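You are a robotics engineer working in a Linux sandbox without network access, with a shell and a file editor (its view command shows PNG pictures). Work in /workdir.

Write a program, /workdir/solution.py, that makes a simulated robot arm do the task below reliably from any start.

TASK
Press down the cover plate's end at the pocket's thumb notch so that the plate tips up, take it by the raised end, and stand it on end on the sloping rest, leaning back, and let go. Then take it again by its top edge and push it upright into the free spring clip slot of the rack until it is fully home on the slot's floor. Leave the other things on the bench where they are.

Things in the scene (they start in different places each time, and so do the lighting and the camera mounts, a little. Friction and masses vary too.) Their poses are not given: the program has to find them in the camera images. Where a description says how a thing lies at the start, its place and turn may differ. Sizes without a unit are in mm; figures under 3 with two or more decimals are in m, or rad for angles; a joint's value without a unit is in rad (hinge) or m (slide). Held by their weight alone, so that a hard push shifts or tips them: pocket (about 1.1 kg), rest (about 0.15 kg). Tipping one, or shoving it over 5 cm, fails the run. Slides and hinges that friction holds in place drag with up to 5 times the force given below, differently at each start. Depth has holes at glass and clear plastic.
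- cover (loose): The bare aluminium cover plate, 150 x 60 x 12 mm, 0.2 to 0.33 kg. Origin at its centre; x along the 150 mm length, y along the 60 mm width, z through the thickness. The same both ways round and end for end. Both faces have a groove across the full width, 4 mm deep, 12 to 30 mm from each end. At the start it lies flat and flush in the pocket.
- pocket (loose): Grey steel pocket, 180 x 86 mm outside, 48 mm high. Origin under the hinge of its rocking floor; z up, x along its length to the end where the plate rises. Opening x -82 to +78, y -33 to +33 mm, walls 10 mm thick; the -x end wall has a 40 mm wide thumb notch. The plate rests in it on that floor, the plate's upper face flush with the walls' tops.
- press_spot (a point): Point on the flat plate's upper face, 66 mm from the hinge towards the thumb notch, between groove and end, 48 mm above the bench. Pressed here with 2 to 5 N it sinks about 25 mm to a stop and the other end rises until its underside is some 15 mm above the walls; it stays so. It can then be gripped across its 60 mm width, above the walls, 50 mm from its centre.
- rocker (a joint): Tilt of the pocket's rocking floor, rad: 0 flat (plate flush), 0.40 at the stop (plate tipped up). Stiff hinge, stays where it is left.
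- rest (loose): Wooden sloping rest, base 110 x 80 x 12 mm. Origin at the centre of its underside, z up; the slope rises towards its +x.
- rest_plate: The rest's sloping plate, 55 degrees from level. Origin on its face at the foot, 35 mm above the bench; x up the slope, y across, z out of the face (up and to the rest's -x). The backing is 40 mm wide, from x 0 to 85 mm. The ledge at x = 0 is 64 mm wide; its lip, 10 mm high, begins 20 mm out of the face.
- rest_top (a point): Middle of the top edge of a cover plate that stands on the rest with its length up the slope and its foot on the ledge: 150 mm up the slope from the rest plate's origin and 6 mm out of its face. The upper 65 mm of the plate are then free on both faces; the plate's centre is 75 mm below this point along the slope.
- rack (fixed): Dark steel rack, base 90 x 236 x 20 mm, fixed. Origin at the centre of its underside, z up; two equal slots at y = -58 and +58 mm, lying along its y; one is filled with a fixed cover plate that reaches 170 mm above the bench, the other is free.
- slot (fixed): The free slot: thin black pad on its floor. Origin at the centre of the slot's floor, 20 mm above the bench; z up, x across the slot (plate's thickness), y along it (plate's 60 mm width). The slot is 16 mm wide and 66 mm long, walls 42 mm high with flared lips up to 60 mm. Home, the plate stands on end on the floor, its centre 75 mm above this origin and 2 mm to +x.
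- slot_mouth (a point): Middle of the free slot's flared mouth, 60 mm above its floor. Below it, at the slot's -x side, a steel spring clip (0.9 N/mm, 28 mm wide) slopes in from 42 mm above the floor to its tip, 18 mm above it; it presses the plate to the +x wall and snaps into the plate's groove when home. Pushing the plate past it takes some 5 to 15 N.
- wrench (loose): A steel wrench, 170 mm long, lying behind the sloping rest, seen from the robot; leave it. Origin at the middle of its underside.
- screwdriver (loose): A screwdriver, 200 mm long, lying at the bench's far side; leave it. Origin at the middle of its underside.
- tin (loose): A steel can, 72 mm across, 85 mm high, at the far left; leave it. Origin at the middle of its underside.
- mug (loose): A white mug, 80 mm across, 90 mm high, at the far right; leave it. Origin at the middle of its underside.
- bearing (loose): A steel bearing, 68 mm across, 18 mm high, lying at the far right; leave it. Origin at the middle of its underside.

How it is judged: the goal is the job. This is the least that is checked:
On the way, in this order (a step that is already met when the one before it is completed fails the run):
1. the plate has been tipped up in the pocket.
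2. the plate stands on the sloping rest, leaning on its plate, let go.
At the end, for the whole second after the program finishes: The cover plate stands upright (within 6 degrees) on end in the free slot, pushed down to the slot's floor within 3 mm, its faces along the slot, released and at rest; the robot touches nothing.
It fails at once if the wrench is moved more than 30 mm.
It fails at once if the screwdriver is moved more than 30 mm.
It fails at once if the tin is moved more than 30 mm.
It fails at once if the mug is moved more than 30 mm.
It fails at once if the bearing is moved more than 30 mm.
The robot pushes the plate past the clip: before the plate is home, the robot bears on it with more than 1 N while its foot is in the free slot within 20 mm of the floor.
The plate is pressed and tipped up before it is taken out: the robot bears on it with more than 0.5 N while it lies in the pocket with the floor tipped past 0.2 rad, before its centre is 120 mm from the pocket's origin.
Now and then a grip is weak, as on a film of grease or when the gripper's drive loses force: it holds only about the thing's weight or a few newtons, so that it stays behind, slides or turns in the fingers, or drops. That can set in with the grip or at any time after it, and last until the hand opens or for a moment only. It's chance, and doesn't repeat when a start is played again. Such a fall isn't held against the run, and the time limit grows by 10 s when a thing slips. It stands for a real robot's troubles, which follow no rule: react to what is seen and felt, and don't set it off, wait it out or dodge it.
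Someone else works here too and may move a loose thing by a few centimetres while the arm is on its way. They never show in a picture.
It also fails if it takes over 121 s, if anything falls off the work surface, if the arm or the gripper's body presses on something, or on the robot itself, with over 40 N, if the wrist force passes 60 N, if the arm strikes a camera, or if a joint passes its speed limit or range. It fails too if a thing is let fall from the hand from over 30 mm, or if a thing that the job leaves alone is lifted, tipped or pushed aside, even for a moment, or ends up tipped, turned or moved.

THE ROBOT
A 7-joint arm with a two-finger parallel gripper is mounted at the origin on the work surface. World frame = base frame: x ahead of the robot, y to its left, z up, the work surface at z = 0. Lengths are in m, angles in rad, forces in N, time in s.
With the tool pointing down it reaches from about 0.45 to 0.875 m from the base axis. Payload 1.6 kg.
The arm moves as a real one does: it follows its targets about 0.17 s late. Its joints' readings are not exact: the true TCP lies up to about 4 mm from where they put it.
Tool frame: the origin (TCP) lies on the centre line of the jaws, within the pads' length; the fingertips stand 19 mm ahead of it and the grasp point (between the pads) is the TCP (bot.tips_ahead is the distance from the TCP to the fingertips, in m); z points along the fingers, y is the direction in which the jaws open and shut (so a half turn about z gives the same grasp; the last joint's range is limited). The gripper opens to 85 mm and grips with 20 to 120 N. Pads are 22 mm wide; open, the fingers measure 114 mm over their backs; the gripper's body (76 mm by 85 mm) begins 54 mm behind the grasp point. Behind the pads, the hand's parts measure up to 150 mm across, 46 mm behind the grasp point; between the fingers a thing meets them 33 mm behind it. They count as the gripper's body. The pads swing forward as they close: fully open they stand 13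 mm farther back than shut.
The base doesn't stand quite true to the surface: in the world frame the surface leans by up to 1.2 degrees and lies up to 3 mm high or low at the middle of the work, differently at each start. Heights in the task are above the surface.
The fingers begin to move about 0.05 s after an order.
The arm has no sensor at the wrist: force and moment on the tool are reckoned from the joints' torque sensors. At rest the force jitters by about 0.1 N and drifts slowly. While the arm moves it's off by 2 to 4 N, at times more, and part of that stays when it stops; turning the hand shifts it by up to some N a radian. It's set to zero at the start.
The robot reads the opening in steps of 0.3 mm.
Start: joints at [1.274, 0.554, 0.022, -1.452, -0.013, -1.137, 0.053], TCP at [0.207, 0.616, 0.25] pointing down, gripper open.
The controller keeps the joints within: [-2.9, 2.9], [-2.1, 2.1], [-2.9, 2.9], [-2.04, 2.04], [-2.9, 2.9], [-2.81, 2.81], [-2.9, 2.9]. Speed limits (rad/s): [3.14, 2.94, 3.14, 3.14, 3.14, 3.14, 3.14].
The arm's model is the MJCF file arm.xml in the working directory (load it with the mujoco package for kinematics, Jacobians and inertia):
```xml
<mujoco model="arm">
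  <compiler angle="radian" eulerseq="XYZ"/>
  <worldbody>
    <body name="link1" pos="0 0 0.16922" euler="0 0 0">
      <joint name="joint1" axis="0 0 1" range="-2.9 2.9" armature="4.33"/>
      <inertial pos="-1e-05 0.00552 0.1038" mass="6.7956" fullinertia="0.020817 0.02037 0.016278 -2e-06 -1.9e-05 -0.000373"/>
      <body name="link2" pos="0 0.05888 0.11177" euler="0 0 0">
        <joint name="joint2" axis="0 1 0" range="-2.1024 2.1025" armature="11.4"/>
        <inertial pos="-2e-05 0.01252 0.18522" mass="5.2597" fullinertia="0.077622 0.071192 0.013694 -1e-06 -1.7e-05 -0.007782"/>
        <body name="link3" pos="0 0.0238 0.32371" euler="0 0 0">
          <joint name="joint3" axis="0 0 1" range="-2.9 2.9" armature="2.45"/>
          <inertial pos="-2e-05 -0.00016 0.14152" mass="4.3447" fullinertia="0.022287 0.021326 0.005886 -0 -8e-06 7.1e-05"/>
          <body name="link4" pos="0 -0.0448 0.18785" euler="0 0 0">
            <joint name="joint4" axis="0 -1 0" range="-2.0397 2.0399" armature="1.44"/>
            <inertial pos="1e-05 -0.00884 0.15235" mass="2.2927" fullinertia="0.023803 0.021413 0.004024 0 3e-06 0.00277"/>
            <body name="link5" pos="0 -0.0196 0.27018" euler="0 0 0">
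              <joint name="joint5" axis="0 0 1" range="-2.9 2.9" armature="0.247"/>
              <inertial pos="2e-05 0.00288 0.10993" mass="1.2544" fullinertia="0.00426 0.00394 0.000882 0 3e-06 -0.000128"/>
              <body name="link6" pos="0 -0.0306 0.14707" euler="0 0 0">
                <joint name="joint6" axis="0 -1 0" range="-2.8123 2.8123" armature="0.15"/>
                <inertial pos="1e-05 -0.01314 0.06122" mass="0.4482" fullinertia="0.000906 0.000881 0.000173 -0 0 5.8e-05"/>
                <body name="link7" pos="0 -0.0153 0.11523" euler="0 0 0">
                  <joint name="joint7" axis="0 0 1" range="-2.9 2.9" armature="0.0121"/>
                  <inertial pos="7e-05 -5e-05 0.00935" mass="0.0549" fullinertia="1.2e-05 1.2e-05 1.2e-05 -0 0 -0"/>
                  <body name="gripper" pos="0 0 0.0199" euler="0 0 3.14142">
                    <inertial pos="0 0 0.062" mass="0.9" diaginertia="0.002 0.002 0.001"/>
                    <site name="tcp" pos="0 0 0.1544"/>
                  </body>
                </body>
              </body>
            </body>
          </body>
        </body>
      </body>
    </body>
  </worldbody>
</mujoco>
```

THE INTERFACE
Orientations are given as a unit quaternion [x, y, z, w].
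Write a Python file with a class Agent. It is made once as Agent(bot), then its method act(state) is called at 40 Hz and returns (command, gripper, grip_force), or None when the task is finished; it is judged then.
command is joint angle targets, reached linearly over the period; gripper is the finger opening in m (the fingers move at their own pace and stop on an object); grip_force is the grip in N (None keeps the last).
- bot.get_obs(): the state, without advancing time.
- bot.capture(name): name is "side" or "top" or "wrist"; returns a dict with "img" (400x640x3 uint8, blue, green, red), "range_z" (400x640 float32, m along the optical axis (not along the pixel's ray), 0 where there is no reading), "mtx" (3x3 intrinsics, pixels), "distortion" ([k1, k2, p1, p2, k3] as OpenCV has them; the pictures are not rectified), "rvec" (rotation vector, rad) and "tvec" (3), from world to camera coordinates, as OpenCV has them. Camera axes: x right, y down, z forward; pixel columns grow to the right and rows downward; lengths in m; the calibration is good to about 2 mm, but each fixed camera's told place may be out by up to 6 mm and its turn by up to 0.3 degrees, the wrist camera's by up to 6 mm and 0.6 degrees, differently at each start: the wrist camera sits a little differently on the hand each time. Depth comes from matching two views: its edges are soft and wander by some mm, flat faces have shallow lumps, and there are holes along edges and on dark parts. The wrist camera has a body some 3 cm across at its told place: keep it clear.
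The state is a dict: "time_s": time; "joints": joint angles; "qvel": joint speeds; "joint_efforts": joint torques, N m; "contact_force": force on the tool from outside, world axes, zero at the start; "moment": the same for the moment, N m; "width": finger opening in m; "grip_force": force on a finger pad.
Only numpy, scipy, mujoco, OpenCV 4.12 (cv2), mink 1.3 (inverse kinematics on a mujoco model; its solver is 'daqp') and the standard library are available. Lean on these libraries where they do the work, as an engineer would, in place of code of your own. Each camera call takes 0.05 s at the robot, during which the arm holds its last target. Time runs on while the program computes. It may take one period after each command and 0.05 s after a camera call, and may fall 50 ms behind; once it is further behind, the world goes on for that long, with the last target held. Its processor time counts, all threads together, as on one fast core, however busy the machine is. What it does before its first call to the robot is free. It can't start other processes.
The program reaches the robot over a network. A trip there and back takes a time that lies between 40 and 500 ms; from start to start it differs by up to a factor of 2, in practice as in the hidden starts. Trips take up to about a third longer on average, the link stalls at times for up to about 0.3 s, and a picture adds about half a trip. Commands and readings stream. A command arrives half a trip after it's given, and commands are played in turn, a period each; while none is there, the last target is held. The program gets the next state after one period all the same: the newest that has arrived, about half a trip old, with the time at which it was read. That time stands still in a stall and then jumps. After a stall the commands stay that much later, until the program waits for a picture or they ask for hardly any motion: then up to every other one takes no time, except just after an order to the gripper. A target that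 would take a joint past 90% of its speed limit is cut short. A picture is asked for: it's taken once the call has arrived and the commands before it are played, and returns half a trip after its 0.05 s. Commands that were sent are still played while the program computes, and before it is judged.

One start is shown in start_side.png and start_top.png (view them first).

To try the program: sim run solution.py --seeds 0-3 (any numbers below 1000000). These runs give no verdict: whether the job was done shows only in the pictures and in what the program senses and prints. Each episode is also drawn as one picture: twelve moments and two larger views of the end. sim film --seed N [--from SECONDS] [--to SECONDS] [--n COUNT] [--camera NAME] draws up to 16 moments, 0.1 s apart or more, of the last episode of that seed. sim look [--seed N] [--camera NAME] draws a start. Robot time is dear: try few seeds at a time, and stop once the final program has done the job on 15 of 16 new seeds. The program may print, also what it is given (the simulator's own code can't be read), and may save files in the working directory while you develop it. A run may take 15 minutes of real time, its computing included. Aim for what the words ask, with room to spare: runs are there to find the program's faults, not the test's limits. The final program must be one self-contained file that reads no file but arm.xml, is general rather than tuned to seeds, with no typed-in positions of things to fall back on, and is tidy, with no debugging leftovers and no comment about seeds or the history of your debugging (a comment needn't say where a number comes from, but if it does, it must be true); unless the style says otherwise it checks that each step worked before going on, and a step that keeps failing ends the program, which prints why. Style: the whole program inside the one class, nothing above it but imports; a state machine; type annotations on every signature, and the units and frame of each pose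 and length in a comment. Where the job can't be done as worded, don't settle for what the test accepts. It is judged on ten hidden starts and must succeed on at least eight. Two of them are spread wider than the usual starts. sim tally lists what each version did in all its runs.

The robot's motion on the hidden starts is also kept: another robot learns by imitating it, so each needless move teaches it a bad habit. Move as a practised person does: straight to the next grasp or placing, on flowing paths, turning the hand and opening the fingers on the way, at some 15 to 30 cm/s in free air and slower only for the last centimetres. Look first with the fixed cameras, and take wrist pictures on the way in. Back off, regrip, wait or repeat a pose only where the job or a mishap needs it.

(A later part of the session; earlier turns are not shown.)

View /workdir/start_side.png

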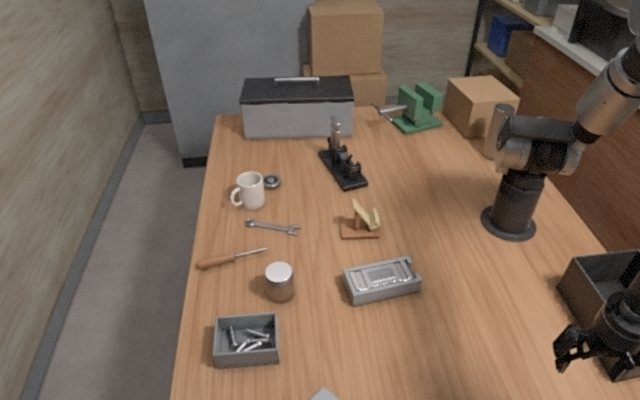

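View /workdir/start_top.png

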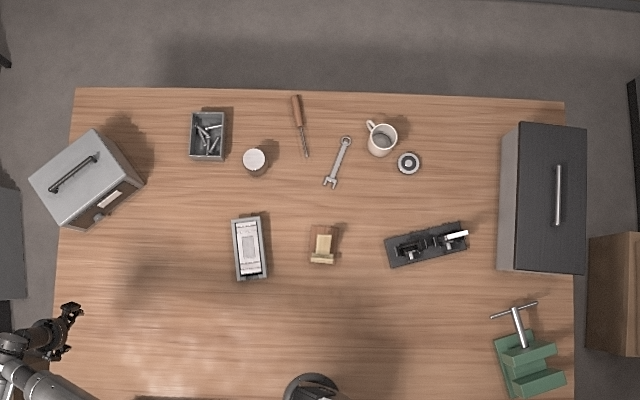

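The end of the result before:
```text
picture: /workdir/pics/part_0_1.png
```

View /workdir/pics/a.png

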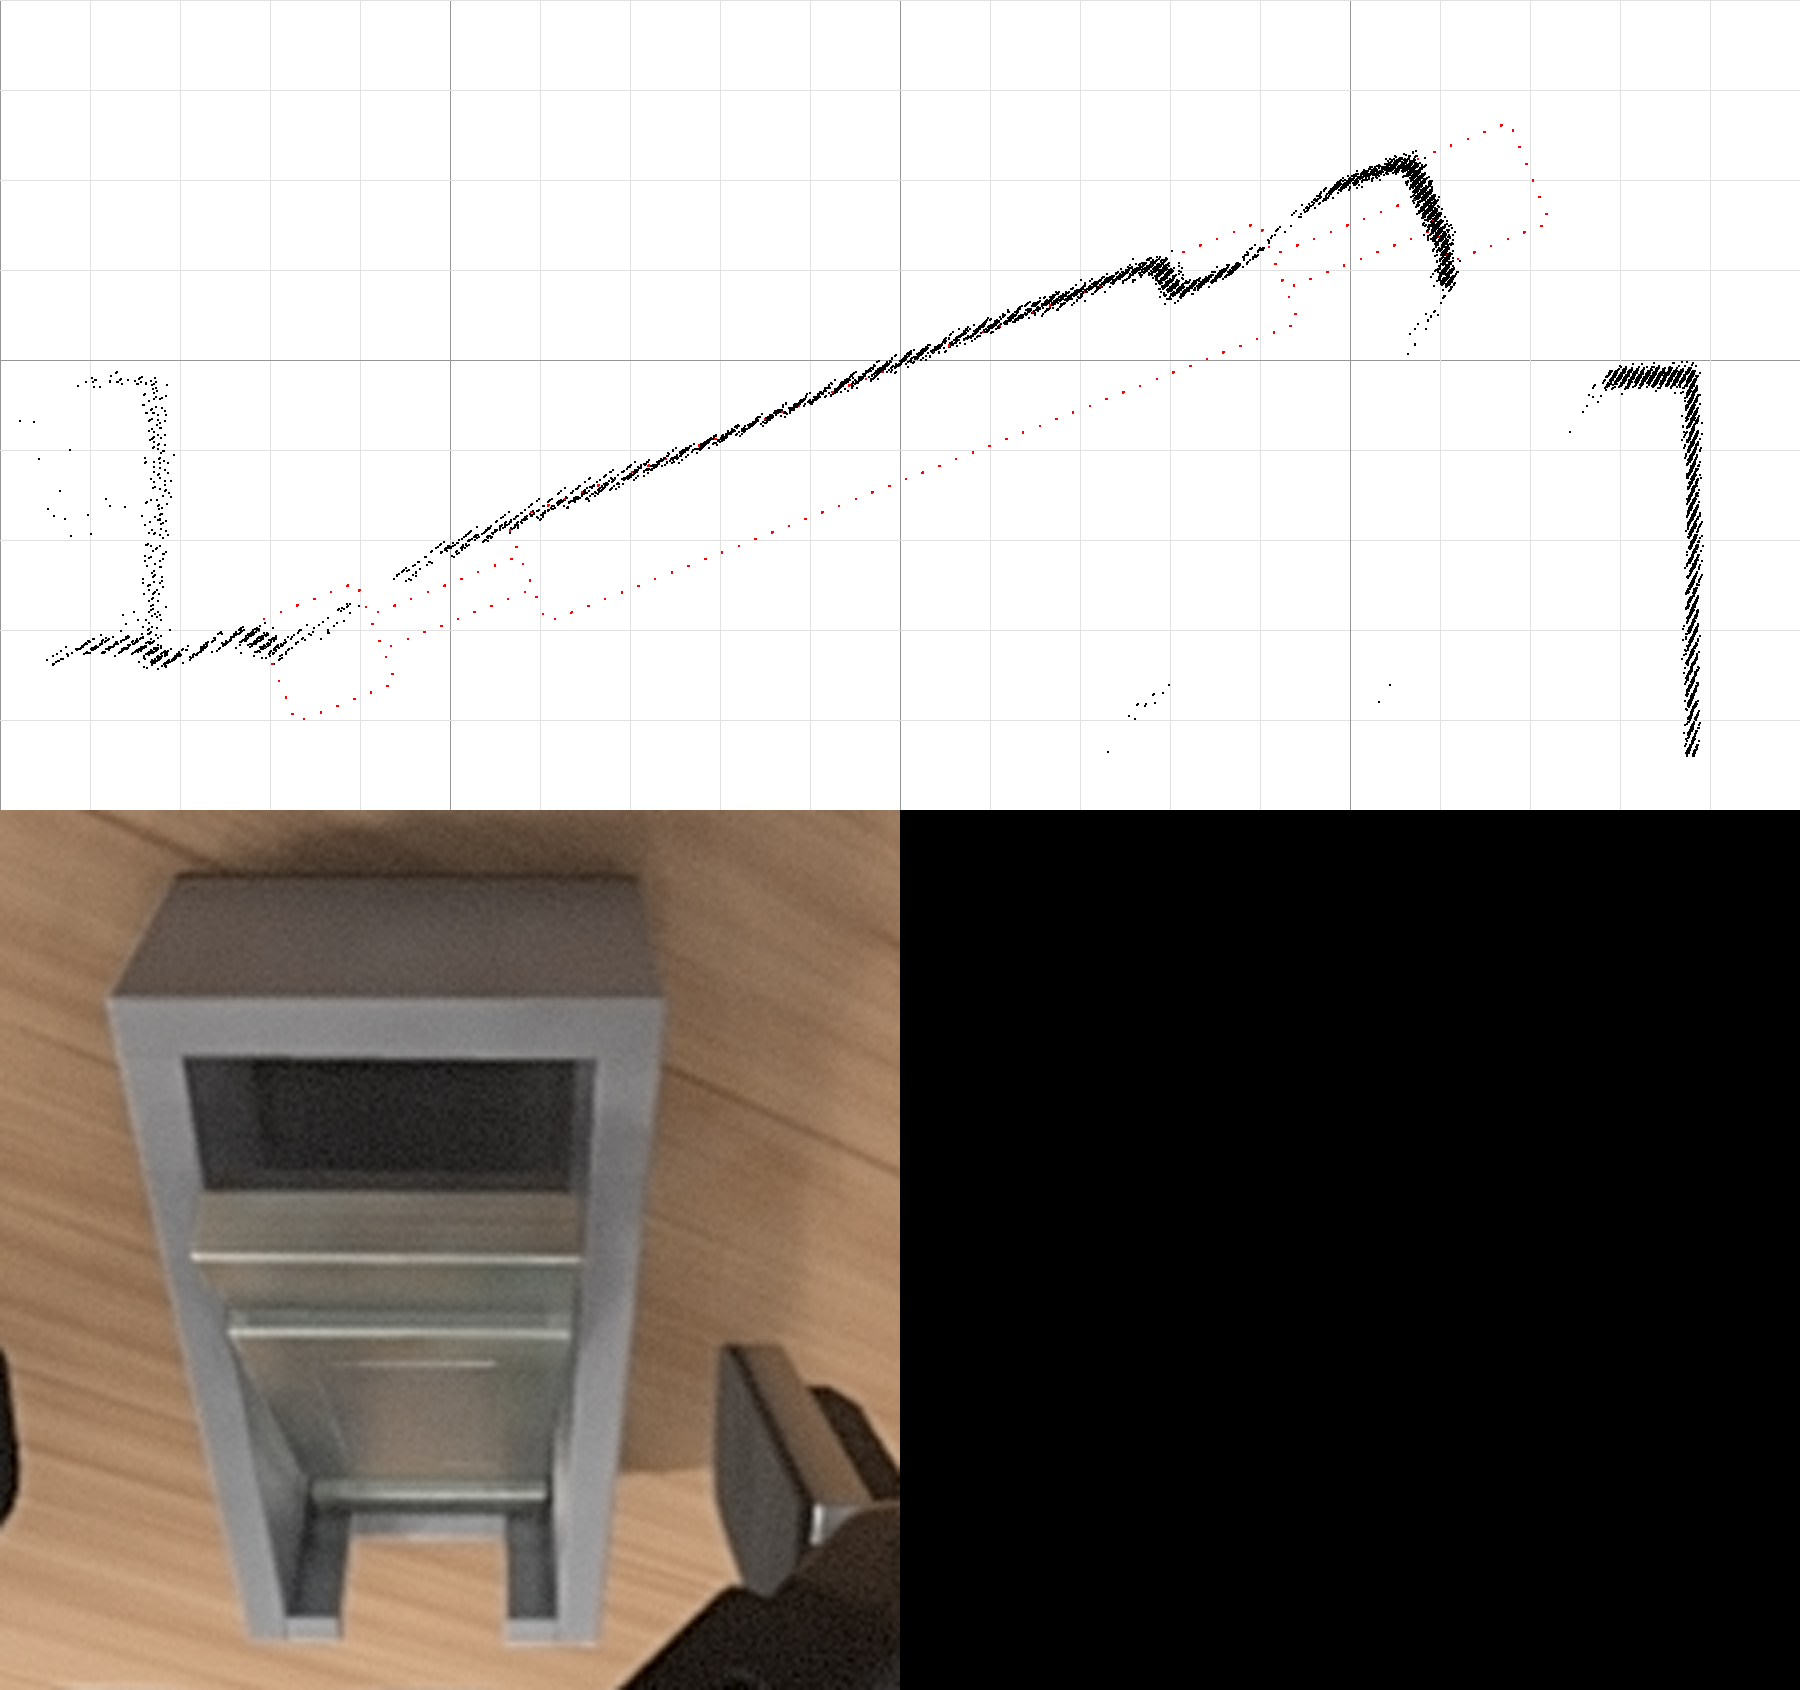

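```bash
cd /workdir; cat > /tmp/e.py <<'E'
from ed import *
between("    def _press(self)","    # ------------------------------------------------------------------ gripping",'''    def _press(self) -> Generator[None, None, str]:
        """Presses the plate's end down with the shut fingertips; `take` checks that it tipped."""
        self.opening = 0.0
        yield from self._move(self._transit(self._press_pose(self._press_tilt(), self.WALL_TOP + 0.055)))
        yield from self._look_wrist()
        if not self._relocate("pocket"):
            return self._setback("the pocket is not where it was", "find")
        tilt = self._press_tilt()
        stages = ((self.WALL_TOP + 0.025, self.NEAR), (self.WALL_TOP + 0.006, self.NEAR), (self.PRESS_Z, self.SLOW))
        yield from self._move([(self._press_pose(tilt, z), speed) for z, speed in stages], force=33.0)
        yield from self._wait(0.05)
        self.plate = self._plate_in_pocket(self.TIPPED, self.SLACK)
        return "take"

    def _take(self) -> Generator[None, None, str]:
        """Comes up to the plate, looks at it from close by and grips it across its width."""
        in_pocket = self._is_in_pocket(self.plate)
        grasp = self._plan_width_grip()
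        if grasp is None:
            return self._setback("there is no room to grip the plate", "find")
        rise = self._rise(self.WALL_TOP + 0.040)
        yield from self._move(rise + self._transit(grasp @ self._pose((0, 0, -0.055)), rise), opening=self.OPEN)
        yield from self._look_wrist()
        guesses = [self.plate]
        if in_pocket and self._relocate("pocket"):
            guesses = self._pocket_guesses()
        if not self._refine_plate(guesses):
            return self._setback("the plate is not where it was expected", "find")
        if self._needs_pressing():
            return self._setback("the plate has not tipped up fully", "press")
        grasp = self._plan_width_grip()
        if grasp is None:
            return self._setback("there is no room to grip the plate", "find")
        route = [(grasp @ self._pose((0, 0, -0.035)), self.NEAR),
                 (grasp @ self._pose((0, 0, -0.008)), self.NEAR), (grasp, self.SLOW)]
        if not (yield from self._move(route, force=18.0)):
            return self._setback("the hand met something on the way to the plate", "find")
        if not (yield from self._grip(self.WIDTH)):
            return self._setback("the fingers have no hold on the plate", "find")
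        return "stand"

    def _stand(self) -> Generator[None, None, str]:
        """Carries the plate to the rest, sets its foot on the ledge, leans it back and lets go."""
        side = np.sign(self._into(self.poses["rest"], self._tool()[:3, 3])[1])
        hover = self._shifted(self._holding(self._plate_on_rest()),
                              self.poses["rest"][:3, :3] @ (0, 0.04 * side, 0.09))
        lift = self._lift(0.012, 0.012, 0.14)
        yield from self._move(lift + self._transit(hover, lift))
        if self.carrying:
            yield from self._look_wrist()
        if self._lost():
            return self._setback("the plate slipped out of the fingers", "find")
        if not self._refine_held():
            return self._setback("the plate is not seen in the hand", "stand")
        if not self._relocate("rest"):
            return self._setback("the rest is not where it was", "stand")

        # A plate that has swung down in the fingers comes in steeply and is then leaned back.
        lean = float(np.clip(self._pitch(self._tool() @ self.held) - self.SLOPE, 0.02, 0.37))
        route = [(self._holding(self._plate_on_rest(0.050, 0.012, lean)), self.FREE),
                 (self._holding(self._plate_on_rest(0.016, 0.003, lean)), self.NEAR),
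                 (self._holding(self._plate_on_rest(0.002, 0.0015, lean)), self.SLOW),
                 (self._holding(self._plate_on_rest(0.0005, 0.001)), self.NEAR)]
        yield from self._move(route, force=15.0)
        if self._lost():
            return self._setback("the plate slipped out of the fingers", "find")
        if np.linalg.norm((self._tool() - route[-1][0])[:3, 3]) > 0.010:
            return self._setback("the plate met something above the ledge", "stand")
        yield from self._release(self.OPEN)
        self.plate = self._plate_on_rest()
        return "regrip"

    def _regrip(self) -> Generator[None, None, str]:
        """Checks that the plate stands on the rest and takes it by its top edge."""
        grasp = self._plan_edge_grip()
        if grasp is None:
            return self._setback("the plate's top edge is out of reach", "find")
        start = self._tool()
        hover = self._shifted(grasp, self.plate[:3, :3] @ (0.058, 0, 0.015))
        if np.linalg.norm((start - grasp)[:3, 3]) < 0.05:
            away = self._shifted(start, self.plate[:3, 0] * 0.015 - start[:3, 2] * 0.01)
            yield from self._move([(away, self.NEAR), (hover, self.FREE)])
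        else:
            yield from self._move(self._transit(hover))
        self.opening = self.AJAR
        yield from self._look_wrist()
        if not (self._refine_plate([self.plate]) and self._is_on_rest()):
            return self._setback("the plate is not seen standing on the rest", "find")
        if not (yield from self._take_edge()):
            return self._setback("the fingers have no hold on the top edge", "find")
        return "insert"

    def _insert(self) -> Generator[None, None, str]:
        """Carries the plate to the rack and measures both from beside the free slot."""
        over = self._holding(self._plate_in_slot(0.09))
        hover = min((self._shifted(over, self.poses["rack"][:3, 0] * x) for x in (-0.04, 0.04)), key=self._effort)
        lift = self._lift(0.020, 0.003, 0.21)
        yield from self._move(lift + self._transit(hover, lift))
        if self.carrying:
            yield from self._look_wrist()
        if self._lost():
            return self._setback("the plate slipped out of the fingers", "find")
        if not self._refine_held():
            return self._setback("the plate is not seen in the hand", "insert")
        if not self._relocate("rack"):
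            return self._setback("the rack is not where it was", "insert")
        return "push"

    def _push(self) -> Generator[None, None, str]:
        """Lowers the held plate into the slot, pushes it past the clip and lets go."""
        # Foot's height above the floor (m), plate's rack x (m), speed: the clip brings it to the wall.
        stages = [(0.078, 0.0, self.NEAR), (0.046, 0.0, self.NEAR), (0.020, 0.001, self.SLOW),
                  (0.003, 0.001, self.SLOW), (-0.001, 0.001, self.SLOW / 2)]
        foot = self._foot_height(self._tool() @ self.held)
        if foot < 0.04:
            stages = [stage for stage in stages if stage[0] < foot]
        yield from self._move([(self._holding(self._plate_in_slot(z, x)), speed) for z, x, speed in stages],
                              force=32.0)
        if self._lost():
            return self._setback("the plate slipped out of the fingers", "find")
        if self._foot_height(self._tool() @ self.held) > 0.026:
            return self._setback("the plate jammed in the slot's mouth", "insert")
        yield from self._release(self.AJAR)
        self.plate = self._plate_in_slot(0.0)
        return "check"

    def _check(self) -> Generator[None, None, str]:
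        """Looks from above whether the plate is home; if it is not, takes it again."""
        grasp = self._plan_edge_grip()
        if grasp is not None and np.linalg.norm((self._tool() - grasp)[:3, 3]) > 0.05:
            yield from self._move(self._transit(self._shifted(grasp, (0, 0, 0.075))), opening=self.AJAR)
        else:
            yield from self._move([(self._shifted(self._tool(), (0, 0, 0.075)), self.FREE)])
        yield from self._look_wrist()
        self._relocate("rack")
        if not (self._refine_plate(self._slot_guesses()) and self._is_in_slot()):
            return self._setback("the plate is not seen in the slot", "find")
        if self._foot_height(self.plate) < 0.0018 and self._pitch(self.plate) > np.radians(85.5):
            return "done"
        if not (yield from self._take_edge()):
            return self._setback("the fingers have no hold on the top edge", "find")
        return self._setback("the plate is not fully home", "push")

    def _find(self) -> Generator[None, None, str]:
        """Draws the hand clear, looks for the plate and goes on from where it lies."""
        yield from self._release(self.OPEN)
        tool = self._tool()
        if tool[2, 3] < 0.22:
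            back = [(tool @ self._pose((0, 0, -0.04)), self.NEAR)]
            yield from self._move(back + self._rise(0.24, back))
        yield from self._wait(0.2)
        for camera in ("wrist", "top", "side"):
            self._look(camera)
            if self._seek_plate():
                break
        else:
            # The arm may hide it: the next try is from higher up and farther round.
            aside = self._pose(yaw=-0.35 * np.sign(tool[1, 3])) @ self._tool()
            yield from self._move([(self._shifted(aside, (0, 0, 0.33 - aside[2, 3])), self.FREE)])
            return self._setback("the plate is not to be seen", "find")
        if self._is_in_slot():
            return "check"
        if self._is_on_rest():
            return "regrip"
        return "press" if self._needs_pressing() else "take"

''')
between("    def _grip(self","    def _centred",'''    def _grip(self, size: float) -> Generator[None, None, bool]:
        """Shuts the fingers on the plate; true if they stop at the given size (m) and squeeze."""
        yield from self._wait(0.1)
        self.opening = 0.0
        for _ in range(round(1.8 / self.PERIOD)):
            yield
            if self.obs["grip_force"] > 0.4 * self.GRIP or self.obs["width"] < size - 0.008:
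                break
        self.held_width = size
        self.held = self._centred(np.linalg.inv(self._tool()) @ self.plate)
        self.carrying = abs(self.obs["width"] - size) < 0.006 and self.obs["grip_force"] > 0.4 * self.GRIP
        return self.carrying

    def _take_edge(self) -> Generator[None, None, bool]:
        """Slides the fingers down over the top edge of the plate, just seen, and grips it."""
        grasp = self._plan_edge_grip()
        if grasp is None:
            return False
        route = [(self._shifted(grasp, self.plate[:3, 0] * 0.042), self.NEAR),
                 (self._shifted(grasp, self.plate[:3, 0] * 0.006), self.NEAR), (grasp, self.SLOW)]
        if not (yield from self._move(route, force=15.0)):
            return False
        return (yield from self._grip(self.THICK))

    def _release(self, opening: float) -> Generator[None, None, None]:
        """Opens the fingers to the given opening (m) and waits until they are seen to part."""
        yield from self._wait(0.15)
        parted = min(self.obs["width"] + 0.005, opening - 0.003)
        self.opening, self.carrying = opening, False
        for _ in range(round(2.0 / self.PERIOD)):
            yield
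            if self.obs["width"] > parted:
                break

    def _lost(self) -> bool:
        """Whether the fingers have shut past the plate they were carrying."""
        self.carrying = self.carrying and self.obs["width"] > self.held_width - 0.009
        return not self.carrying

''')
between("    def _plate_in_pocket","    def _plate_on_rest",'''    def _plate_in_pocket(self, tilt: float, slide: float = 0.0) -> NDArray:
        """The plate on the rocker, tipped by `tilt` (rad) and slid `slide` (m) towards the notch."""
        above_hinge = self.WALL_TOP - self.THICK / 2 - self.HINGE
        return (self.poses["pocket"] @ self._pose((0, 0, self.HINGE), pitch=-tilt)
                @ self._pose((-slide, 0, above_hinge)))

    def _pocket_guesses(self) -> list[NDArray]:
        return [self._plate_in_pocket(self.TIPPED, self.SLACK), self._plate_in_pocket(self.TIPPED),
                self._plate_in_pocket(self.TIPPED * 2 / 3), self._plate_in_pocket(self.TIPPED / 3),
                self._plate_in_pocket(0.0)]

    def _slot_guesses(self) -> list[NDArray]:
        return [self._plate_in_slot(height) for height in (0.0, 0.010, 0.020, 0.030)]

''')
between("    def _plate_in_slot","    def _foot_height",'''    def _plate_in_slot(self, height: float, x: float = HOME_X) -> NDArray:
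        """The plate upright in the free slot at rack `x` (m), its foot `height` (m) above the floor."""
        centre = (x, self.free_side * self.SLOT_Y, self.SLOT_FLOOR + self.LENGTH / 2 + height)
        return self.poses["rack"] @ self._pose(centre, pitch=-np.pi / 2)

''')
between("    def _is_on_rest","    def _is_in_slot",'''    def _is_in_pocket(self, plate: NDArray) -> bool:
        local = np.linalg.inv(self.poses["pocket"]) @ plate
        return bool(np.all(np.abs(local[:3, 3]) < (0.018, 0.007, 0.047)) and abs(local[1, 1]) > 0.99)

    def _needs_pressing(self) -> bool:
        """Whether the plate lies in the pocket with its far end too low to be gripped."""
        along = self._into(self.poses["pocket"], self.plate[:3, 3] + self.plate[:3, 0])
        return self._is_in_pocket(self.plate) and self._pitch(self.plate) * np.sign(along[0]) < self.TIPPED - 0.06

    def _is_on_rest(self) -> bool:
        error = np.linalg.inv(self._plate_on_rest()) @ self.plate
        return bool(np.all(np.abs(error[:3, 3]) < (0.008, 0.018, 0.010)) and error[0, 0] > 0.98)

''')
between("    def _standoff","    # ------------------------------------------------------------------ motion",'''    def _effort(self, tool: NDArray) -> float:
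        """A cost for going to a tool pose: its strain plus its distance (m)."""
        return self._strain(tool) + float(np.linalg.norm((tool - self._tool())[:3, 3]))

''')
between("    def _transit","        last = self._joints_for(goal)",'''    def _rise(self, height: float, after: Sequence[tuple[NDArray, float]] = ()) -> list[tuple[NDArray, float]]:
        """A route straight up until the TCP is `height` (m) above the bench; empty if it already is."""
        tool = after[-1][0] if after else self._tool()
        return [(self._shifted(tool, (0, 0, height - tool[2, 3])), self.FREE)] if tool[2, 3] < height else []

    def _lift(self, along: float, up: float, height: float) -> list[tuple[NDArray, float]]:
        """A route that frees the held plate's foot by drawing it `along` its length and `up` (m),
        and then rises until the TCP is `height` (m) above the bench."""
        tool = self._tool()
        if tool[2, 3] >= height:
            return []
        draw = [(self._shifted(tool, (tool @ self.held)[:3, 0] * along + (0, 0, up)), self.NEAR)]
        return draw + self._rise(height, draw)

    def _transit(self, goal: NDArray, after: Sequence[tuple[NDArray, float]] = ()) -> list[tuple[NDArray, float]]:
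        """A route through free air to a tool pose, arched just enough to clear what is on the bench.

        It starts at the end of the route `after`, or where the hand is."""
        first = self._joints_for(after[-1][0]) if after else self.arm.q
''')
between("        if carrying:\n            body","        lifts = np.clip(lifts",'''        relief = self._relief(0.018)
        if self.carrying:
            body = np.vstack([body, self._out_of(self.held, self.plate_samples[0][::7])])
        else:
            plate = self._height_map(self._out_of(self.plate, self.skins["plate"]))
            relief = np.maximum(relief, self._grown(plate, 0.012))
        lifts = np.array([0.018 - self._headroom(relief, tool, body) for tool in tools])
        if self.carrying:  # leave room for the plate to swing down in the fingers
            hanging = np.array([self._height_at(relief, tool[:3, 3]) + 0.14 - tool[2, 3] for tool in tools])
            lifts = np.maximum(lifts, hanging)
''')
between("    def _move(self","        tools = np.array([self._tool()]",'''    def _move(self, route: Sequence[tuple[NDArray, float]], force: float = 25.0,
              opening: Optional[float] = None) -> Generator[None, None, bool]:
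        """Flows through (tool pose, speed in m/s) waypoints, ordering a jaw `opening` (m) at the first.

        Stops short and returns false if the force on the tool grows by `force` (N) or the plate is lost."""
''')
between("        for sample, turn in zip(track[1:]","    def _wait",'''        baseline, step = np.array(self.obs["contact_force"]), np.zeros(7)
        for sample, turn in zip(track[1:], Rotation.from_quat(track[1:, 3:7]).as_matrix()):
            felt = np.linalg.norm(self.obs["contact_force"])
            if np.linalg.norm(self.obs["contact_force"] - baseline) > force and felt > np.linalg.norm(baseline):
                yield from self._halt(np.tile((self.obs["joints"] - self.arm.q) / 4, (4, 1)))
                return False
            if self.carrying and self._lost():
                yield from self._halt(np.outer(np.linspace(1, 0, 8), step))
                return False
            if opening is not None and sample[7] >= knots[1] - 1e-6:
                self.opening = opening
            tool, before = np.eye(4), self.arm.q
            tool[:3, :3], tool[:3, 3] = turn, sample[:3]
            self._solve(self.arm, tool, 2)
            step = self.arm.q - before
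            yield
        return True

    def _halt(self, steps: NDArray) -> Generator[None, None, None]:
        """Ends a move with the given joint steps (rad), one per period, and lets the arm settle."""
        for step in steps:
            self.arm.update(self.arm.q + step)
            yield
        yield from self._wait(0.2)

''')
between("    def _force_guard","    # ------------------------------------------------------------------ clearance","")
between("    def _refine_held","        tool = self.view[\"tool\"]",'''    def _seek_plate(self) -> bool:
        """Searches the whole view for the plate, however it lies."""
        for name in ("pocket", "rest"):
            self._relocate(name)
        points = self._loose_points(self.view["tool"][:3, 3] * (1, 1, 0), 0.55)
        known = self._height_at(self._grown(self.clutter, 0.015), points)
        points = points[(points[:, 2] < 0.205) & (points[:, 0] > 0.25)
                        & ((known == 0) | (points[:, 2] > known + 0.012))]
        places = [self._pocket_guesses(), [self._plate_on_rest()], self._slot_guesses()]
        found = [self._best_plate(guesses, points, self._fit_plate)
                 for guesses in places + [[guess] for guess in self._plate_patches(points)]]
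        # The pocket's bare floor looks like a plate, but lies lower.
        found = [(support, pose) for support, pose in found if not (self._is_in_pocket(pose) and pose[2, 3] < 0.034)]
        support, pose = max(found, key=self._first)
        if support < (0.0012 if self.view["noise"] < 0.005 else 0.004):
            return False
        # Of its four like poses take the one with the length and a face upwards, or as in the slot.
        front = -self.poses["rack"][:3, 0] if abs(pose[2, 0]) > 0.97 else np.array([0, 0, 1.0])
        flip_x, flip_z = np.sign(pose[2, 0]), np.sign(pose[:3, 2] @ front)
        self.plate = pose @ np.diag([flip_x, flip_x * flip_z, flip_z, 1])
        return True

    def _plate_patches(self, points: NDArray) -> list[NDArray]:
        """Plate poses that would explain the largest flat patches among points as a face or an edge."""
        guesses = []
        for _ in range(4):
            if len(points) < 40:
                break
            seeds = points[self.rng.integers(len(points), size=60)]
            around = [points[near] for near in KDTree(points).query_ball_point(seeds, 0.022)]
            normals = np.array([np.linalg.svd(near - near.mean(axis=0))[2][2] for near in map(self._few, around)])
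            offsets = points - seeds[:, None]
            flat = np.abs(np.einsum("spi,si->sp", offsets, normals)) < 0.0055
            best = np.argmax(np.sum(flat & (np.linalg.norm(offsets, axis=2) < 0.08), axis=1))
            members = np.flatnonzero(flat[best])
            tree = KDTree(points[members])
            groups = connected_components(tree.sparse_distance_matrix(tree, 0.011), directed=False)[1]
            members = members[groups == np.bincount(groups).argmax()]
            patch, points = points[members], np.delete(points, members, axis=0)
            if len(patch) < 20:
                continue
            middle = patch.mean(axis=0)
            axes = np.linalg.svd(patch - middle, full_matrices=False)[2]
            normal = axes[2] * np.sign(axes[2] @ (self.view["camera"][:3, 3] - middle))
            centre, sides, angle = cv2.minAreaRect(((patch - middle) @ axes[:2].T).astype(np.float32))
            angle = np.radians(angle + 90 * (sides[1] > sides[0]))
            length = np.array([np.cos(angle), np.sin(angle)]) @ axes[:2]
            face = np.eye(4)
            face[:3] = np.c_[length, np.cross(normal, length), normal, middle + np.array(centre) @ axes[:2]]
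            hidden = max(self.LENGTH - max(sides), 0) / 2
            for slide in (0, -hidden, hidden) if hidden > 0.006 else (0,):
                guesses.append(face @ self._pose((slide, 0, -self.THICK / 2)))
                if min(sides) < 0.025:
                    guesses.append(face @ self._pose((slide, 0, -self.WIDTH / 2), roll=np.pi / 2))
        return guesses

    def _refine_held(self) -> bool:
        """Measures how the plate sits in the fingers: it can slide and turn in the pads' plane."""
''')
between("        centres, axes, halves = [], [], []","        return np.array(centres)",'''        solids = [(pose, *np.array(ranges).T / 1000) for pose, ranges in boxes]
        centres, axes, halves = [], [], []
        for (pose, low, high), normal, sign in product(solids, range(3), (-1, 1)):
            order = [(normal + 1) % 3, (normal + 2) % 3, normal]
            half, frame = (high - low)[order] / 2, sign * pose[:3, order].T
            centre = cls._out_of(pose, (low + high) / 2) + frame[2] * half[2]
            rim = centre + 1e-4 * frame[2] + np.array(list(product((-0.99, 0.99), repeat=2))) * half[:2] @ frame[:2]
            if not any(cls._within(cls._into(other, rim), *corners).all() for other, *corners in solids):
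                centres.append(centre)
                axes.append(frame)
                halves.append(half * (1, 1, 0))
''')
edit([('''    @staticmethod
    def _faces(boxes''','''    @classmethod
    def _faces(cls, boxes'''),("half sizes (m) of faces.","half sizes (m) of the\n        boxes' faces, leaving out those buried in another box."),
("from scipy.spatial import ConvexHull","from scipy.sparse.csgraph import connected_components\nfrom scipy.spatial import ConvexHull, KDTree"),
("np.linalg.svd(near - near.mean(axis=0))[2][2] for near in map(self._few, around)","np.linalg.eigh(np.cov(near.T, ddof=0))[1][:, 0] for near in around"),
("    PRESS_Z = 0.022 ","    SLACK = 0.007                       # m, how far the tipped plate can slide towards the notch\n    PRESS_Z = 0.020 "),
("TURN = 1.3 ","TURN = 1.7 "),("GRIP = 100.0 ","GRIP = 90.0  "),
("        self.was_tipped = False\n","        self.carrying = False\n"),
("(-20, 20), (0, 14))","(-20, 20), (0, 18))"),
("(0.055, 0.035), np","(0.058, 0.035), np"),("[:, None]) > 0.003","[:, None]) > 0.0035"),("abs(angle - np.radians(45))","abs(angle - np.radians(52))"),
("def _relocate(self, name: str, shape: str)","def _relocate(self, name: str)"),
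("self._search(shape, self._height_map(points), places, yaws)","self._search(name, self._height_map(points), places, yaws)"),
("        self.poses[name] = self._fit_fixture(shape, pose)\n        return True","        self.poses[name] = self._fit_fixture(name, pose)\n        return True"),
("miss = (miss.sum(axis=1) + 10) / (seen.sum(axis=1) + 10)    # seeing little counts against it",
 "weight = np.minimum(seen.sum(axis=1), 4 * seen[:, low > 0].sum(axis=1))\n            miss = (miss.sum(axis=1) + 10) / (weight + 10)      # seeing little of the thing counts against it"),
("        self._map_clutter()\n        return","        self._map_clutter()\n        self.plate = self._plate_in_pocket(0.0)\n        return"),
("        if moved or support < 0.0004:","        if moved or support < 0.0004:"),
("        if support < 0.0004:\n            return False\n        self.held","        if support < 0.0002:\n            return False\n        self.held"),
("self._thinned(points[np.linalg.norm(points - centre, axis=1) < radius], 6000)","self._thinned(points[np.linalg.norm(points - centre, axis=1) < radius], round(radius * 50000))"),
])
edit([("def _relocate(s,n,sh):","def _relocate(s,n):"),("r=super()._relocate(n,sh);","sh=n; r=super()._relocate(n);"),
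("def _halt(s):","def _seek_plate(s):\n        r=super()._seek_plate(); print('   seek',s.V[-1]['name'],r,s.plate[:3,3]*1e3,s.plate[2,:3].round(2).tolist()); s.V[-1]['items'].append(('plate',s.plate)); return r\n    def _halt(s,x):"),("super()._halt()","super()._halt(x)")],'/workdir/dev/head.py')
E
PYTHONPATH=dev python /tmp/e.py
cat > dev/t1.py <<'E'
from sc import *
L,V=load(72139)
def dd(A,B):
    E=np.linalg.inv(A)@B; return E[:3,3]*1e3,np.degrees(Rot.from_matrix(E[:3,:3]).as_rotvec())
for k in (1,2):
    a=restore(V,k);print(a._relocate('pocket'),dd(V[k]['items'][0][1],a.poses['pocket']))
    t=time.process_time();print(a._refine_plate(a._pocket_guesses()),dd(a._plate_in_pocket(.4 if k==2 else 0),a.plate),a._needs_pressing(),time.process_time()-t)
print(np.linalg.inv(a.plate)@a._plan_width_grip())
for k in (0,1,2,4,6):
    a=restore(V,k)
    if k==0: a.poses=V[1]['poses'];a.clutter=V[1]['clutter'];a.free_side=V[1]['side'];a.view['tool'][:2,3]=.5,-.2
    ob=a._best_plate
    def f(*x): r=ob(*x);print('     ',round(r[0]*1e4),r[1][:3,3]);return r
    a._best_plate=f
    t=time.process_time();print(k,a._seek_plate(),a._needs_pressing(),a._is_on_rest(),a._is_in_slot(),time.process_time()-t)
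E
OMP_NUM_THREADS=1 python dev/t1.py
```

```text
True (array([-14.8131,  -0.0273,   0.    ]), array([0.  , 0.  , 0.06]))
True (array([14.9139,  0.0702,  0.2746]), array([-0.0735, -0.0198, -0.0234])) True 0.1538261900000002
True (array([-0.0233, -0.0362,  0.    ]), array([0.    , 0.    , 0.0434]))
True (array([-7.3634, -0.1705,  0.4007]), array([0.1773, 0.8896, 0.2221])) False 0.15421932000000016
[[ 0.8192  0.     -0.5736  0.0625]
 [ 0.     -1.     -0.      0.    ]
 [-0.5736  0.     -0.8192  0.0065]
 [ 0.      0.      0.      1.    ]]
      96 [ 0.5569 -0.3497  0.0416]
      -201 [0.575  0.1121 0.0999]
      -124 [0.5476 0.3354 0.125 ]
      74 [ 0.7988 -0.3125  0.0022]
      57 [0.3997 0.2476 0.0019]
      69 [ 0.8793 -0.1174  0.0022]
      59 [ 0.6111 -0.0367  0.0026]
      70 [ 0.62   -0.0395  0.0025]
      56 [ 0.5976 -0.0308  0.0023]
0 True True False False 0.5943500100000003
      78 [ 0.5549 -0.3598  0.0423]
      0 [0.575  0.1121 0.0999]
      0 [0.5476 0.3354 0.095 ]
      46 [ 0.549  -0.3622  0.043 ]
      0 [ 0.6319 -0.3203  0.0429]
      -2 [ 0.6527 -0.3098  0.0484]
      6 [ 0.618  -0.2913  0.0401]
      -7 [ 0.6391 -0.2823  0.0481]
      -38 [ 0.6454 -0.3487  0.0458]
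      -10 [ 0.6665 -0.3379  0.0488]
      -21 [ 0.4852 -0.3943  0.0212]
      -62 [ 0.4624 -0.3542  0.0221]
      -44 [ 0.506  -0.4329  0.0214]
1 True True False False 2.4496271809999994
      86 [ 0.547  -0.3614  0.0386]
      0 [0.5752 0.1123 0.0999]
      0 [0.5476 0.3354 0.095 ]
      45 [ 0.5568 -0.3565  0.0423]
      86 [ 0.5469 -0.3612  0.0386]
      8 [ 0.5719 -0.3489  0.0498]
      -262 [ 0.6072 -0.3343  0.0585]
      -160 [ 0.5838 -0.3416  0.0554]
      -271 [ 0.6268 -0.3729  0.0575]
      -152 [ 0.6049 -0.3841  0.0555]
      -258 [ 0.5847 -0.2903  0.0599]
      -156 [ 0.5641 -0.3016  0.0554]
      -47 [ 0.5037 -0.3807  0.0189]
      -43 [ 0.5312 -0.4213  0.0207]
      -69 [ 0.4849 -0.3385  0.0202]
      -218 [ 0.6007 -0.3417  0.0614]
      -206 [ 0.6138 -0.3352  0.0418]
      -219 [ 0.6187 -0.388   0.0597]
      -230 [ 0.6329 -0.374   0.0418]
      -209 [ 0.5808 -0.2936  0.0626]
      -213 [ 0.5912 -0.2904  0.0417]
2 True False False False 2.0032957409999987
      0 [ 0.5472 -0.3607  0.0385]
      16 [0.5755 0.1079 0.1012]
      0 [0.5476 0.3354 0.095 ]
      -254 [0.6166 0.1033 0.1564]
      -31 [0.6029 0.105  0.1367]
      -272 [0.6224 0.1454 0.156 ]
      -37 [0.6078 0.1495 0.1372]
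      -173 [0.6104 0.0575 0.1567]
      -4 [0.5963 0.0594 0.1372]
      -15 [0.5462 0.2996 0.0528]
      -27 [0.5468 0.3037 0.006 ]
      -81 [0.5456 0.2886 0.1008]
      -42 [ 0.7614 -0.0324  0.0036]
      -62 [ 0.7956 -0.029   0.0069]
      -49 [ 0.7221 -0.0285  0.0014]
      -138 [0.5481 0.2794 0.0196]
      -31 [0.5503 0.3013 0.0144]
      -167 [0.5183 0.2817 0.0189]
      -88 [0.5204 0.3034 0.0167]
      -101 [0.5742 0.2768 0.0156]
      0 [0.5764 0.2994 0.016 ]
4 True False True False 3.3755462729999994
      0 [ 0.5472 -0.3607  0.0385]
      0 [0.5745 0.1157 0.0904]
      18 [0.5535 0.3326 0.0952]
      -242 [0.5528 0.3338 0.1641]
      -35 [0.5519 0.3336 0.1402]
      -172 [0.5506 0.2875 0.1641]
      -9 [0.5496 0.2875 0.1401]
      -238 [0.5548 0.3776 0.164 ]
      -21 [0.5518 0.3777 0.1402]
      -245 [0.7824 0.3491 0.0535]
      -242 [0.7824 0.3479 0.0535]
      -219 [0.8049 0.3471 0.0758]
      -268 [0.7277 0.3595 0.0537]
      -63 [0.7142 0.3668 0.0297]
      -298 [0.7267 0.3146 0.0543]
      -59 [0.7221 0.318  0.0297]
      -316 [0.7141 0.412  0.0547]
      -35 [0.7241 0.4067 0.0324]
      -156 [0.5546 0.3563 0.1069]
      -6 [0.5502 0.3328 0.1071]
      -126 [0.5548 0.3566 0.0952]
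      18 [0.5534 0.3326 0.0952]
      -184 [0.5542 0.3563 0.1252]
      -4 [0.5527 0.3325 0.1251]
6 True False False True 1.9918056610000008
```

```bash
cd /workdir; cat > /tmp/e.py <<'E'
from ed import *
between("    def _search(self","    def _detect",'''    def _match(self, shape: str, heights: NDArray, places: NDArray) -> tuple[NDArray, float]:
        """The pose at which a shape matches a height map best, and the mismatch there (0 to 1).

        `places` are the bench x, y (m) to try, each at every turn."""
        samples, low, high = self.templates[shape]
        starts = np.ravel_multi_index(self._cells(places), self.MAP_SHAPE)
        best, least = np.eye(4), np.inf
        for yaw in np.radians(np.arange(0, 360, 10)):
            offsets = np.rint(self._out_of(self._pose(yaw=yaw), samples)[:, :2] / self.CELL).astype(int)
            found = heights.take(starts[:, None] + offsets @ (self.MAP_SHAPE[1], 1), mode="clip")
            seen = found > -0.5
            miss = np.clip(np.maximum(low - found, found - high) / 0.008, 0, 1) * seen
            miss = (miss.sum(axis=1) + 10) / (seen.sum(axis=1) + 10)    # seeing little counts against it
            if miss.min() < least:
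                best, least = self._pose((*places[miss.argmin()], 0), yaw=yaw), float(miss.min())
        return best, least

''')
between("    def _relocate","    def _fit_fixture",'''    def _relocate(self, name: str) -> bool:
        """Finds a fixture again in the view, near where it was: it may have been moved."""
        flush = name == "pocket" and self._is_in_pocket(self.plate) and abs(self._pitch(self.plate)) < 0.05
        shape = "full" if flush else name
        pose = self.poses[name]
        for reach, step, turn in ((0.064, 0.008, 0.42), (0.008, 0.002, 0.07)):    # m, m, rad
            steps = np.arange(-reach, reach + step / 2, step)
            shifts = np.zeros((len(steps) ** 2, 4, 4))
            shifts[:, :2, 3] = list(product(steps, steps))
            turned = np.array([pose @ self._pose(yaw=yaw) for yaw in np.linspace(-turn, turn, 9)])
            poses = (turned[:, None] + shifts).reshape(-1, 4, 4)
            pose = poses[self._support(shape, poses, step / 2, 220).argmax()]
        pose = self._fit_fixture(shape, pose)
        if self._support(shape, pose[None])[0] < self.LEAST_SEEN[name]:
            return False
        self.poses[name] = pose
        return True

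''')
between("    def _support","    def _fit_plate",'''    def _support(self, shape: str, poses: NDArray, slack: float = 0.0, count: int = 1500) -> NDArray:
        """How well the view bears out each pose of a shape: area seen less twice the area seen through (m2).

        At most `count` samples of its surface are tried, with `slack` (m) more tolerance than usual."""
        poses = (np.linalg.inv(self.view["camera"]) @ poses).astype(np.float32)
        samples, normals = self.samples[shape]
        eyes = -np.einsum("pij,pi->pj", poses[:, :3, :3], poses[:, :3, 3])      # m, in the shape's frame
        front = np.flatnonzero((eyes[::max(len(eyes) // 20, 1)] @ normals.T > np.sum(samples * normals, 1)).any(0))
        area = self.SPACING ** 2 * max(len(front) / count, 1)
        samples, normals = samples[front[:count]], normals[front[:count]]
        x, y, z = (poses[:, axis, :3] @ samples.T + poses[:, axis, 3:] for axis in range(3))
        z = np.maximum(z, 0.01)
        facing = (eyes @ normals.T - np.sum(samples * normals, axis=1)) / np.sqrt(x * x + y * y + z * z)
        depth, lens = self.view["depth"], self.view["lens"]
        column = np.clip(x / z * lens[0, 0] + lens[0, 2] + 0.5, 0, depth.shape[1] - 1).astype(np.int32)
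        row = np.clip(y / z * lens[1, 1] + lens[1, 2] + 0.5, 0, depth.shape[0] - 1).astype(np.int32)
        depth = depth.take(row * depth.shape[1] + column)
        beyond = (depth - z) * facing / (self.view["noise"] + slack)
        seen = (depth > 0) & (facing > 0.12)
        return area * (np.sum(seen & (np.abs(beyond) < 1), axis=1) - 2 * np.sum(seen & (beyond > 2), axis=1))

    def _best_plate(self, guesses: Sequence[NDArray], points: NDArray,
                    fit: Callable[[NDArray, NDArray], NDArray], count: int = 2) -> tuple[float, NDArray]:
        """Support (m2) and pose of the best of the `count` likeliest guesses, fitted to the points."""
        size = np.array([self.LENGTH, self.WIDTH, self.THICK]) / 2 + 0.012
        guesses = np.array(guesses)
        fits = np.array([fit(guess, self._thinned(points[self._within(self._into(guess, points), -size, size)], 1200))
                         for guess in guesses[np.argsort(-self._support("plate", guesses, 0.002))[:count]]])
        supports = self._support("plate", fits)
        return float(supports.max()), fits[supports.argmax()]

''')
between("            slips.sort(","        if support < 0.0002",'''            support, pose = max((support, pose), self._best_plate(slips, points, fit, 4), key=self._first)
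''')
between("    def _capture","    def _calibrate_wrist",'''    def _capture(self, camera: str) -> tuple[NDArray, NDArray, NDArray, NDArray]:
        """A picture's rectified depth (m) and its lens matrix, the camera's told pose (world frame)
        and the points (m, camera frame) that lie away from jumps in depth."""
        shot = self.bot.capture(camera)
        depth = shot["range_z"] if camera == "wrist" else cv2.medianBlur(shot["range_z"], 3)
        lens = shot["mtx"].astype(np.float32)
        if camera not in self.optics:
            pixels = np.indices(depth.shape, np.float32)[::-1].reshape(2, -1).T
            flat = cv2.undistortPoints(np.ascontiguousarray(pixels[:, None]), lens, shot["distortion"])
            maps = cv2.initUndistortRectifyMap(lens, shot["distortion"], None, lens, depth.shape[::-1], cv2.CV_32FC1)
            self.optics[camera] = np.c_[flat[:, 0], np.ones(len(flat), np.float32)], maps
        rays, maps = self.optics[camera]
        box = np.ones((3, 3), np.uint8)
        jump = cv2.dilate(depth, box) - cv2.erode(np.where(depth > 0, depth, np.float32(9)), box)
        sound = np.flatnonzero((depth > 0) & (jump < np.minimum(0.06 * depth, 0.04)))
        rectified = cv2.remap(depth, *maps, cv2.INTER_NEAREST)
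        rectified[[0, -1]] = rectified[:, [0, -1]] = 0      # what falls outside the picture reads as unseen
        to_camera = np.eye(4)
        to_camera[:3, :3], to_camera[:3, 3] = cv2.Rodrigues(shot["rvec"])[0], shot["tvec"]
        return rectified, lens, np.linalg.inv(to_camera), rays[sound] * depth.ravel()[sound, None]

''')
between("        places = [self._pocket_guesses()","        if support < (0.0012",'''        sparse = points[np.unique(np.rint(points / 0.004) @ (1e6, 1e3, 1), return_index=True)[1]]
        places = [self._pocket_guesses(), [self._plate_on_rest()], self._slot_guesses()]
        found = [self._best_plate(guesses, points, self._fit_plate) for guesses in places + self._plate_patches(sparse)]
        # The bench and the pocket's bare floor can pass for a plate that would have to lie inside them.
        found = [(support, pose) for support, pose in found
                 if pose[2, 3] > (0.034 if self._is_in_pocket(pose) else 0.0042)]
        support, pose = max(found, key=self._first)
''')
edit([("pose, miss = self._search(shape, heights, places, np.radians(np.arange(0, 360, 10)))","pose, miss = self._match(shape, heights, places)"),
('''        self.plate_samples = self._skin(self.shapes["plate"], 0.005)
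''','''        self.samples = {name: self._skin(faces, self.SPACING) for name, faces in self.shapes.items()}
'''),
('("full", "pocket", "rest", "rack")}','("full", "rest", "rack")}'),
("self.rays: dict[str, NDArray] = {}          # per camera: x/z, y/z, 1 of every pixel","self.optics: dict[str, tuple] = {}          # per camera: its pixels' rays and rectifying maps"),
("self.plate_samples[0][::7]",'self.skins["plate"][::25]'),
("_, camera, points = self._capture","_, _, camera, points = self._capture"),
("shot, camera, points = self._capture(name)","depth, lens, camera, points = self._capture(name)"),
('{"shot": shot, "camera"','{"depth": depth, "lens": lens, "camera"'),
("else 0.007,","else 0.006,"),
('''        if shape == "pocket":   # whatever is inside it
            high[self._within(samples, (-0.082, -0.033, -1), (0.078, 0.033, 1))] = 0.09
''',''),
('''    @staticmethod
    def _skin(faces''','''    def _skin(self, faces'''),("on the faces, and their normals.","on the faces, in random order, and their normals."),
("        return np.vstack(points), np.vstack(normals)","        order = self.rng.permutation(sum(map(len, points)))\n        return np.vstack(points)[order].astype(np.float32), np.vstack(normals)[order].astype(np.float32)"),
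("    CELL = 0.003 ",'''    LEAST_SEEN = {"pocket": 0.002, "rest": 0.0015, "rack": 0.005}   # m2 of support for a sighting
    SPACING = 0.005                     # m, between the surface samples that are checked in a picture
    CELL = 0.003 '''),
("def _plate_patches(self, points: NDArray) -> list[NDArray]:","def _plate_patches(self, points: NDArray) -> list[list[NDArray]]:"),
('"""Plate poses that would explain the largest flat patches among points as a face or an edge."""\n        guesses = []','"""For each of the largest flat patches among points, plate poses with it as a face or an edge."""\n        patches = []'),
('''            for slide in (0, -hidden, hidden) if hidden > 0.006 else (0,):
                guesses.append(face @ self._pose((slide, 0, -self.THICK / 2)))
                if min(sides) < 0.025:
                    guesses.append(face @ self._pose((slide, 0, -self.WIDTH / 2), roll=np.pi / 2))
        return guesses''','''            patches.append([face @ self._pose((slide, 0, -depth / 2), roll=roll) for slide in (0, -hidden, hidden)
                            for depth, roll in ((self.THICK, 0.0), (self.WIDTH, np.pi / 2))])
        return patches'''),
("self.WALL_TOP + 0.055)))","self.WALL_TOP + 0.07)))"),
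("(0, 0.01, 0.02, 0.03))]","np.arange(0, 0.036, 0.005))]"),
])
edit([("def _search(s,*a):\n        r=super()._search(*a)","def _match(s,*a):\n        r=super()._match(*a)"),
("{s.d(o,s.poses[n])} miss {s.miss:.2f}","{s.d(o,s.poses[n])} sup {s._support(n,s.poses[n][None])[0]*1e4:.0f}"),
("        super()._look(name)\n","        super()._look(name); s.view['shot']=s.bot.last\n"),
("        super().__init__(bot);","        super().__init__(Tap(bot));"),
("class Agent(Base):","""class Tap:
    def __init__(s,b): s.b=b; s.tips_ahead=b.tips_ahead; s.get_obs=b.get_obs
    def capture(s,n): s.last=s.b.capture(n); return s.last
class Agent(Base):""")],'/workdir/dev/head.py')
E
PYTHONPATH=dev python /tmp/e.py
cat >> dev/t1.py <<'E'
rng=np.random.default_rng(1)
for k,n,pl in ((1,'pocket',0),(1,'pocket',1),(2,'pocket',1),(3,'rest',1),(4,'rest',1),(5,'rack',1),(6,'rack',1)):
    a=restore(V,k);T=dict((('pocket' if s=='full' else s),T) for s,T in V[k]['items']).get(n,a.poses[n]);E=[];t=time.process_time()
    for i in range(12):
        a.poses[n]=T@a._pose((*rng.uniform(-.045,.045,2),0),yaw=rng.uniform(-.3,.3));a.plate=a._plate_in_pocket(.4*pl)
        ok=a._relocate(n);e=dd(T,a.poses[n]);E.append((*e[0][:2],e[1][2],ok))
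    print(k,n,np.mean(E,0),np.std(E,0),a._support(n,a.poses[n][None])*1e4,(time.process_time()-t)/12)
E
sed -i "s/print('     ',round(r\[0\]\*1e4),r\[1\]\[:3,3\]);/print(round(r[0]*1e4),end=' ');/" dev/t1.py;  OMP_NUM_THREADS=1 python dev/t1.py
```

```text
True (array([-14.7943,  -0.1539,   0.    ]), array([0.    , 0.    , 0.1711]))
True (array([14.8315,  0.1634,  0.2441]), array([-0.0207,  0.0483, -0.1168])) True 0.04613296
False (array([ 0.1932, -1.5807,  0.    ]), array([0.    , 0.    , 0.1133]))
True (array([-7.5842,  0.9086,  0.4778]), array([0.1113, 0.9119, 0.2667])) False 0.04376049999999987
[[ 0.8192  0.     -0.5736  0.0625]
 [-0.     -1.     -0.      0.    ]
 [-0.5736  0.     -0.8192  0.0065]
 [ 0.      0.      0.      1.    ]]
57 -107 -56 32 98 102 59 0 True False False False 0.31337930999999974
80 0 0 56 8 0 1 True True False False 0.26657551999999995
87 0 0 88 -92 2 True False False False 0.26684819000000015
0 16 0 5 16 13 2 4 True False True False 0.31900919000000005
0 0 18 -42 -2 56 18 6 True False False False 0.4740706509999999
1 pocket [-0.2675 -0.0476  0.0275  1.    ] [0.097  0.0443 0.0546 0.    ] [121.5] 0.046452862583333365
1 pocket [-14.0008  -0.0313   0.0356   1.    ] [4.1    0.0591 0.0741 0.    ] [107.75] 0.039313812500000024
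2 pocket [ 8.1196 -0.9633  2.0543  0.5833] [18.774  15.9627  4.7252  0.493 ] [144.5] 0.047328087416666685
3 rest [ 0.1571 -0.1527  0.3428  1.    ] [0.3587 0.1972 0.4549 0.    ] [69.25] 0.043116959916666676
4 rest [-3.2534 -4.5179  0.069   1.    ] [0.0735 0.1546 0.5171 0.    ] [91.5] 0.0411944665833334
5 rack [ 0.0127 -0.1273 -0.0275  1.    ] [0.0532 0.0929 0.0525 0.    ] [174.004] 0.07189543233333333
6 rack [-0.0557  0.4387  0.1233  1.    ] [0.0576 1.6696 0.0674 0.    ] [170.192] 0.07368170674999996
```

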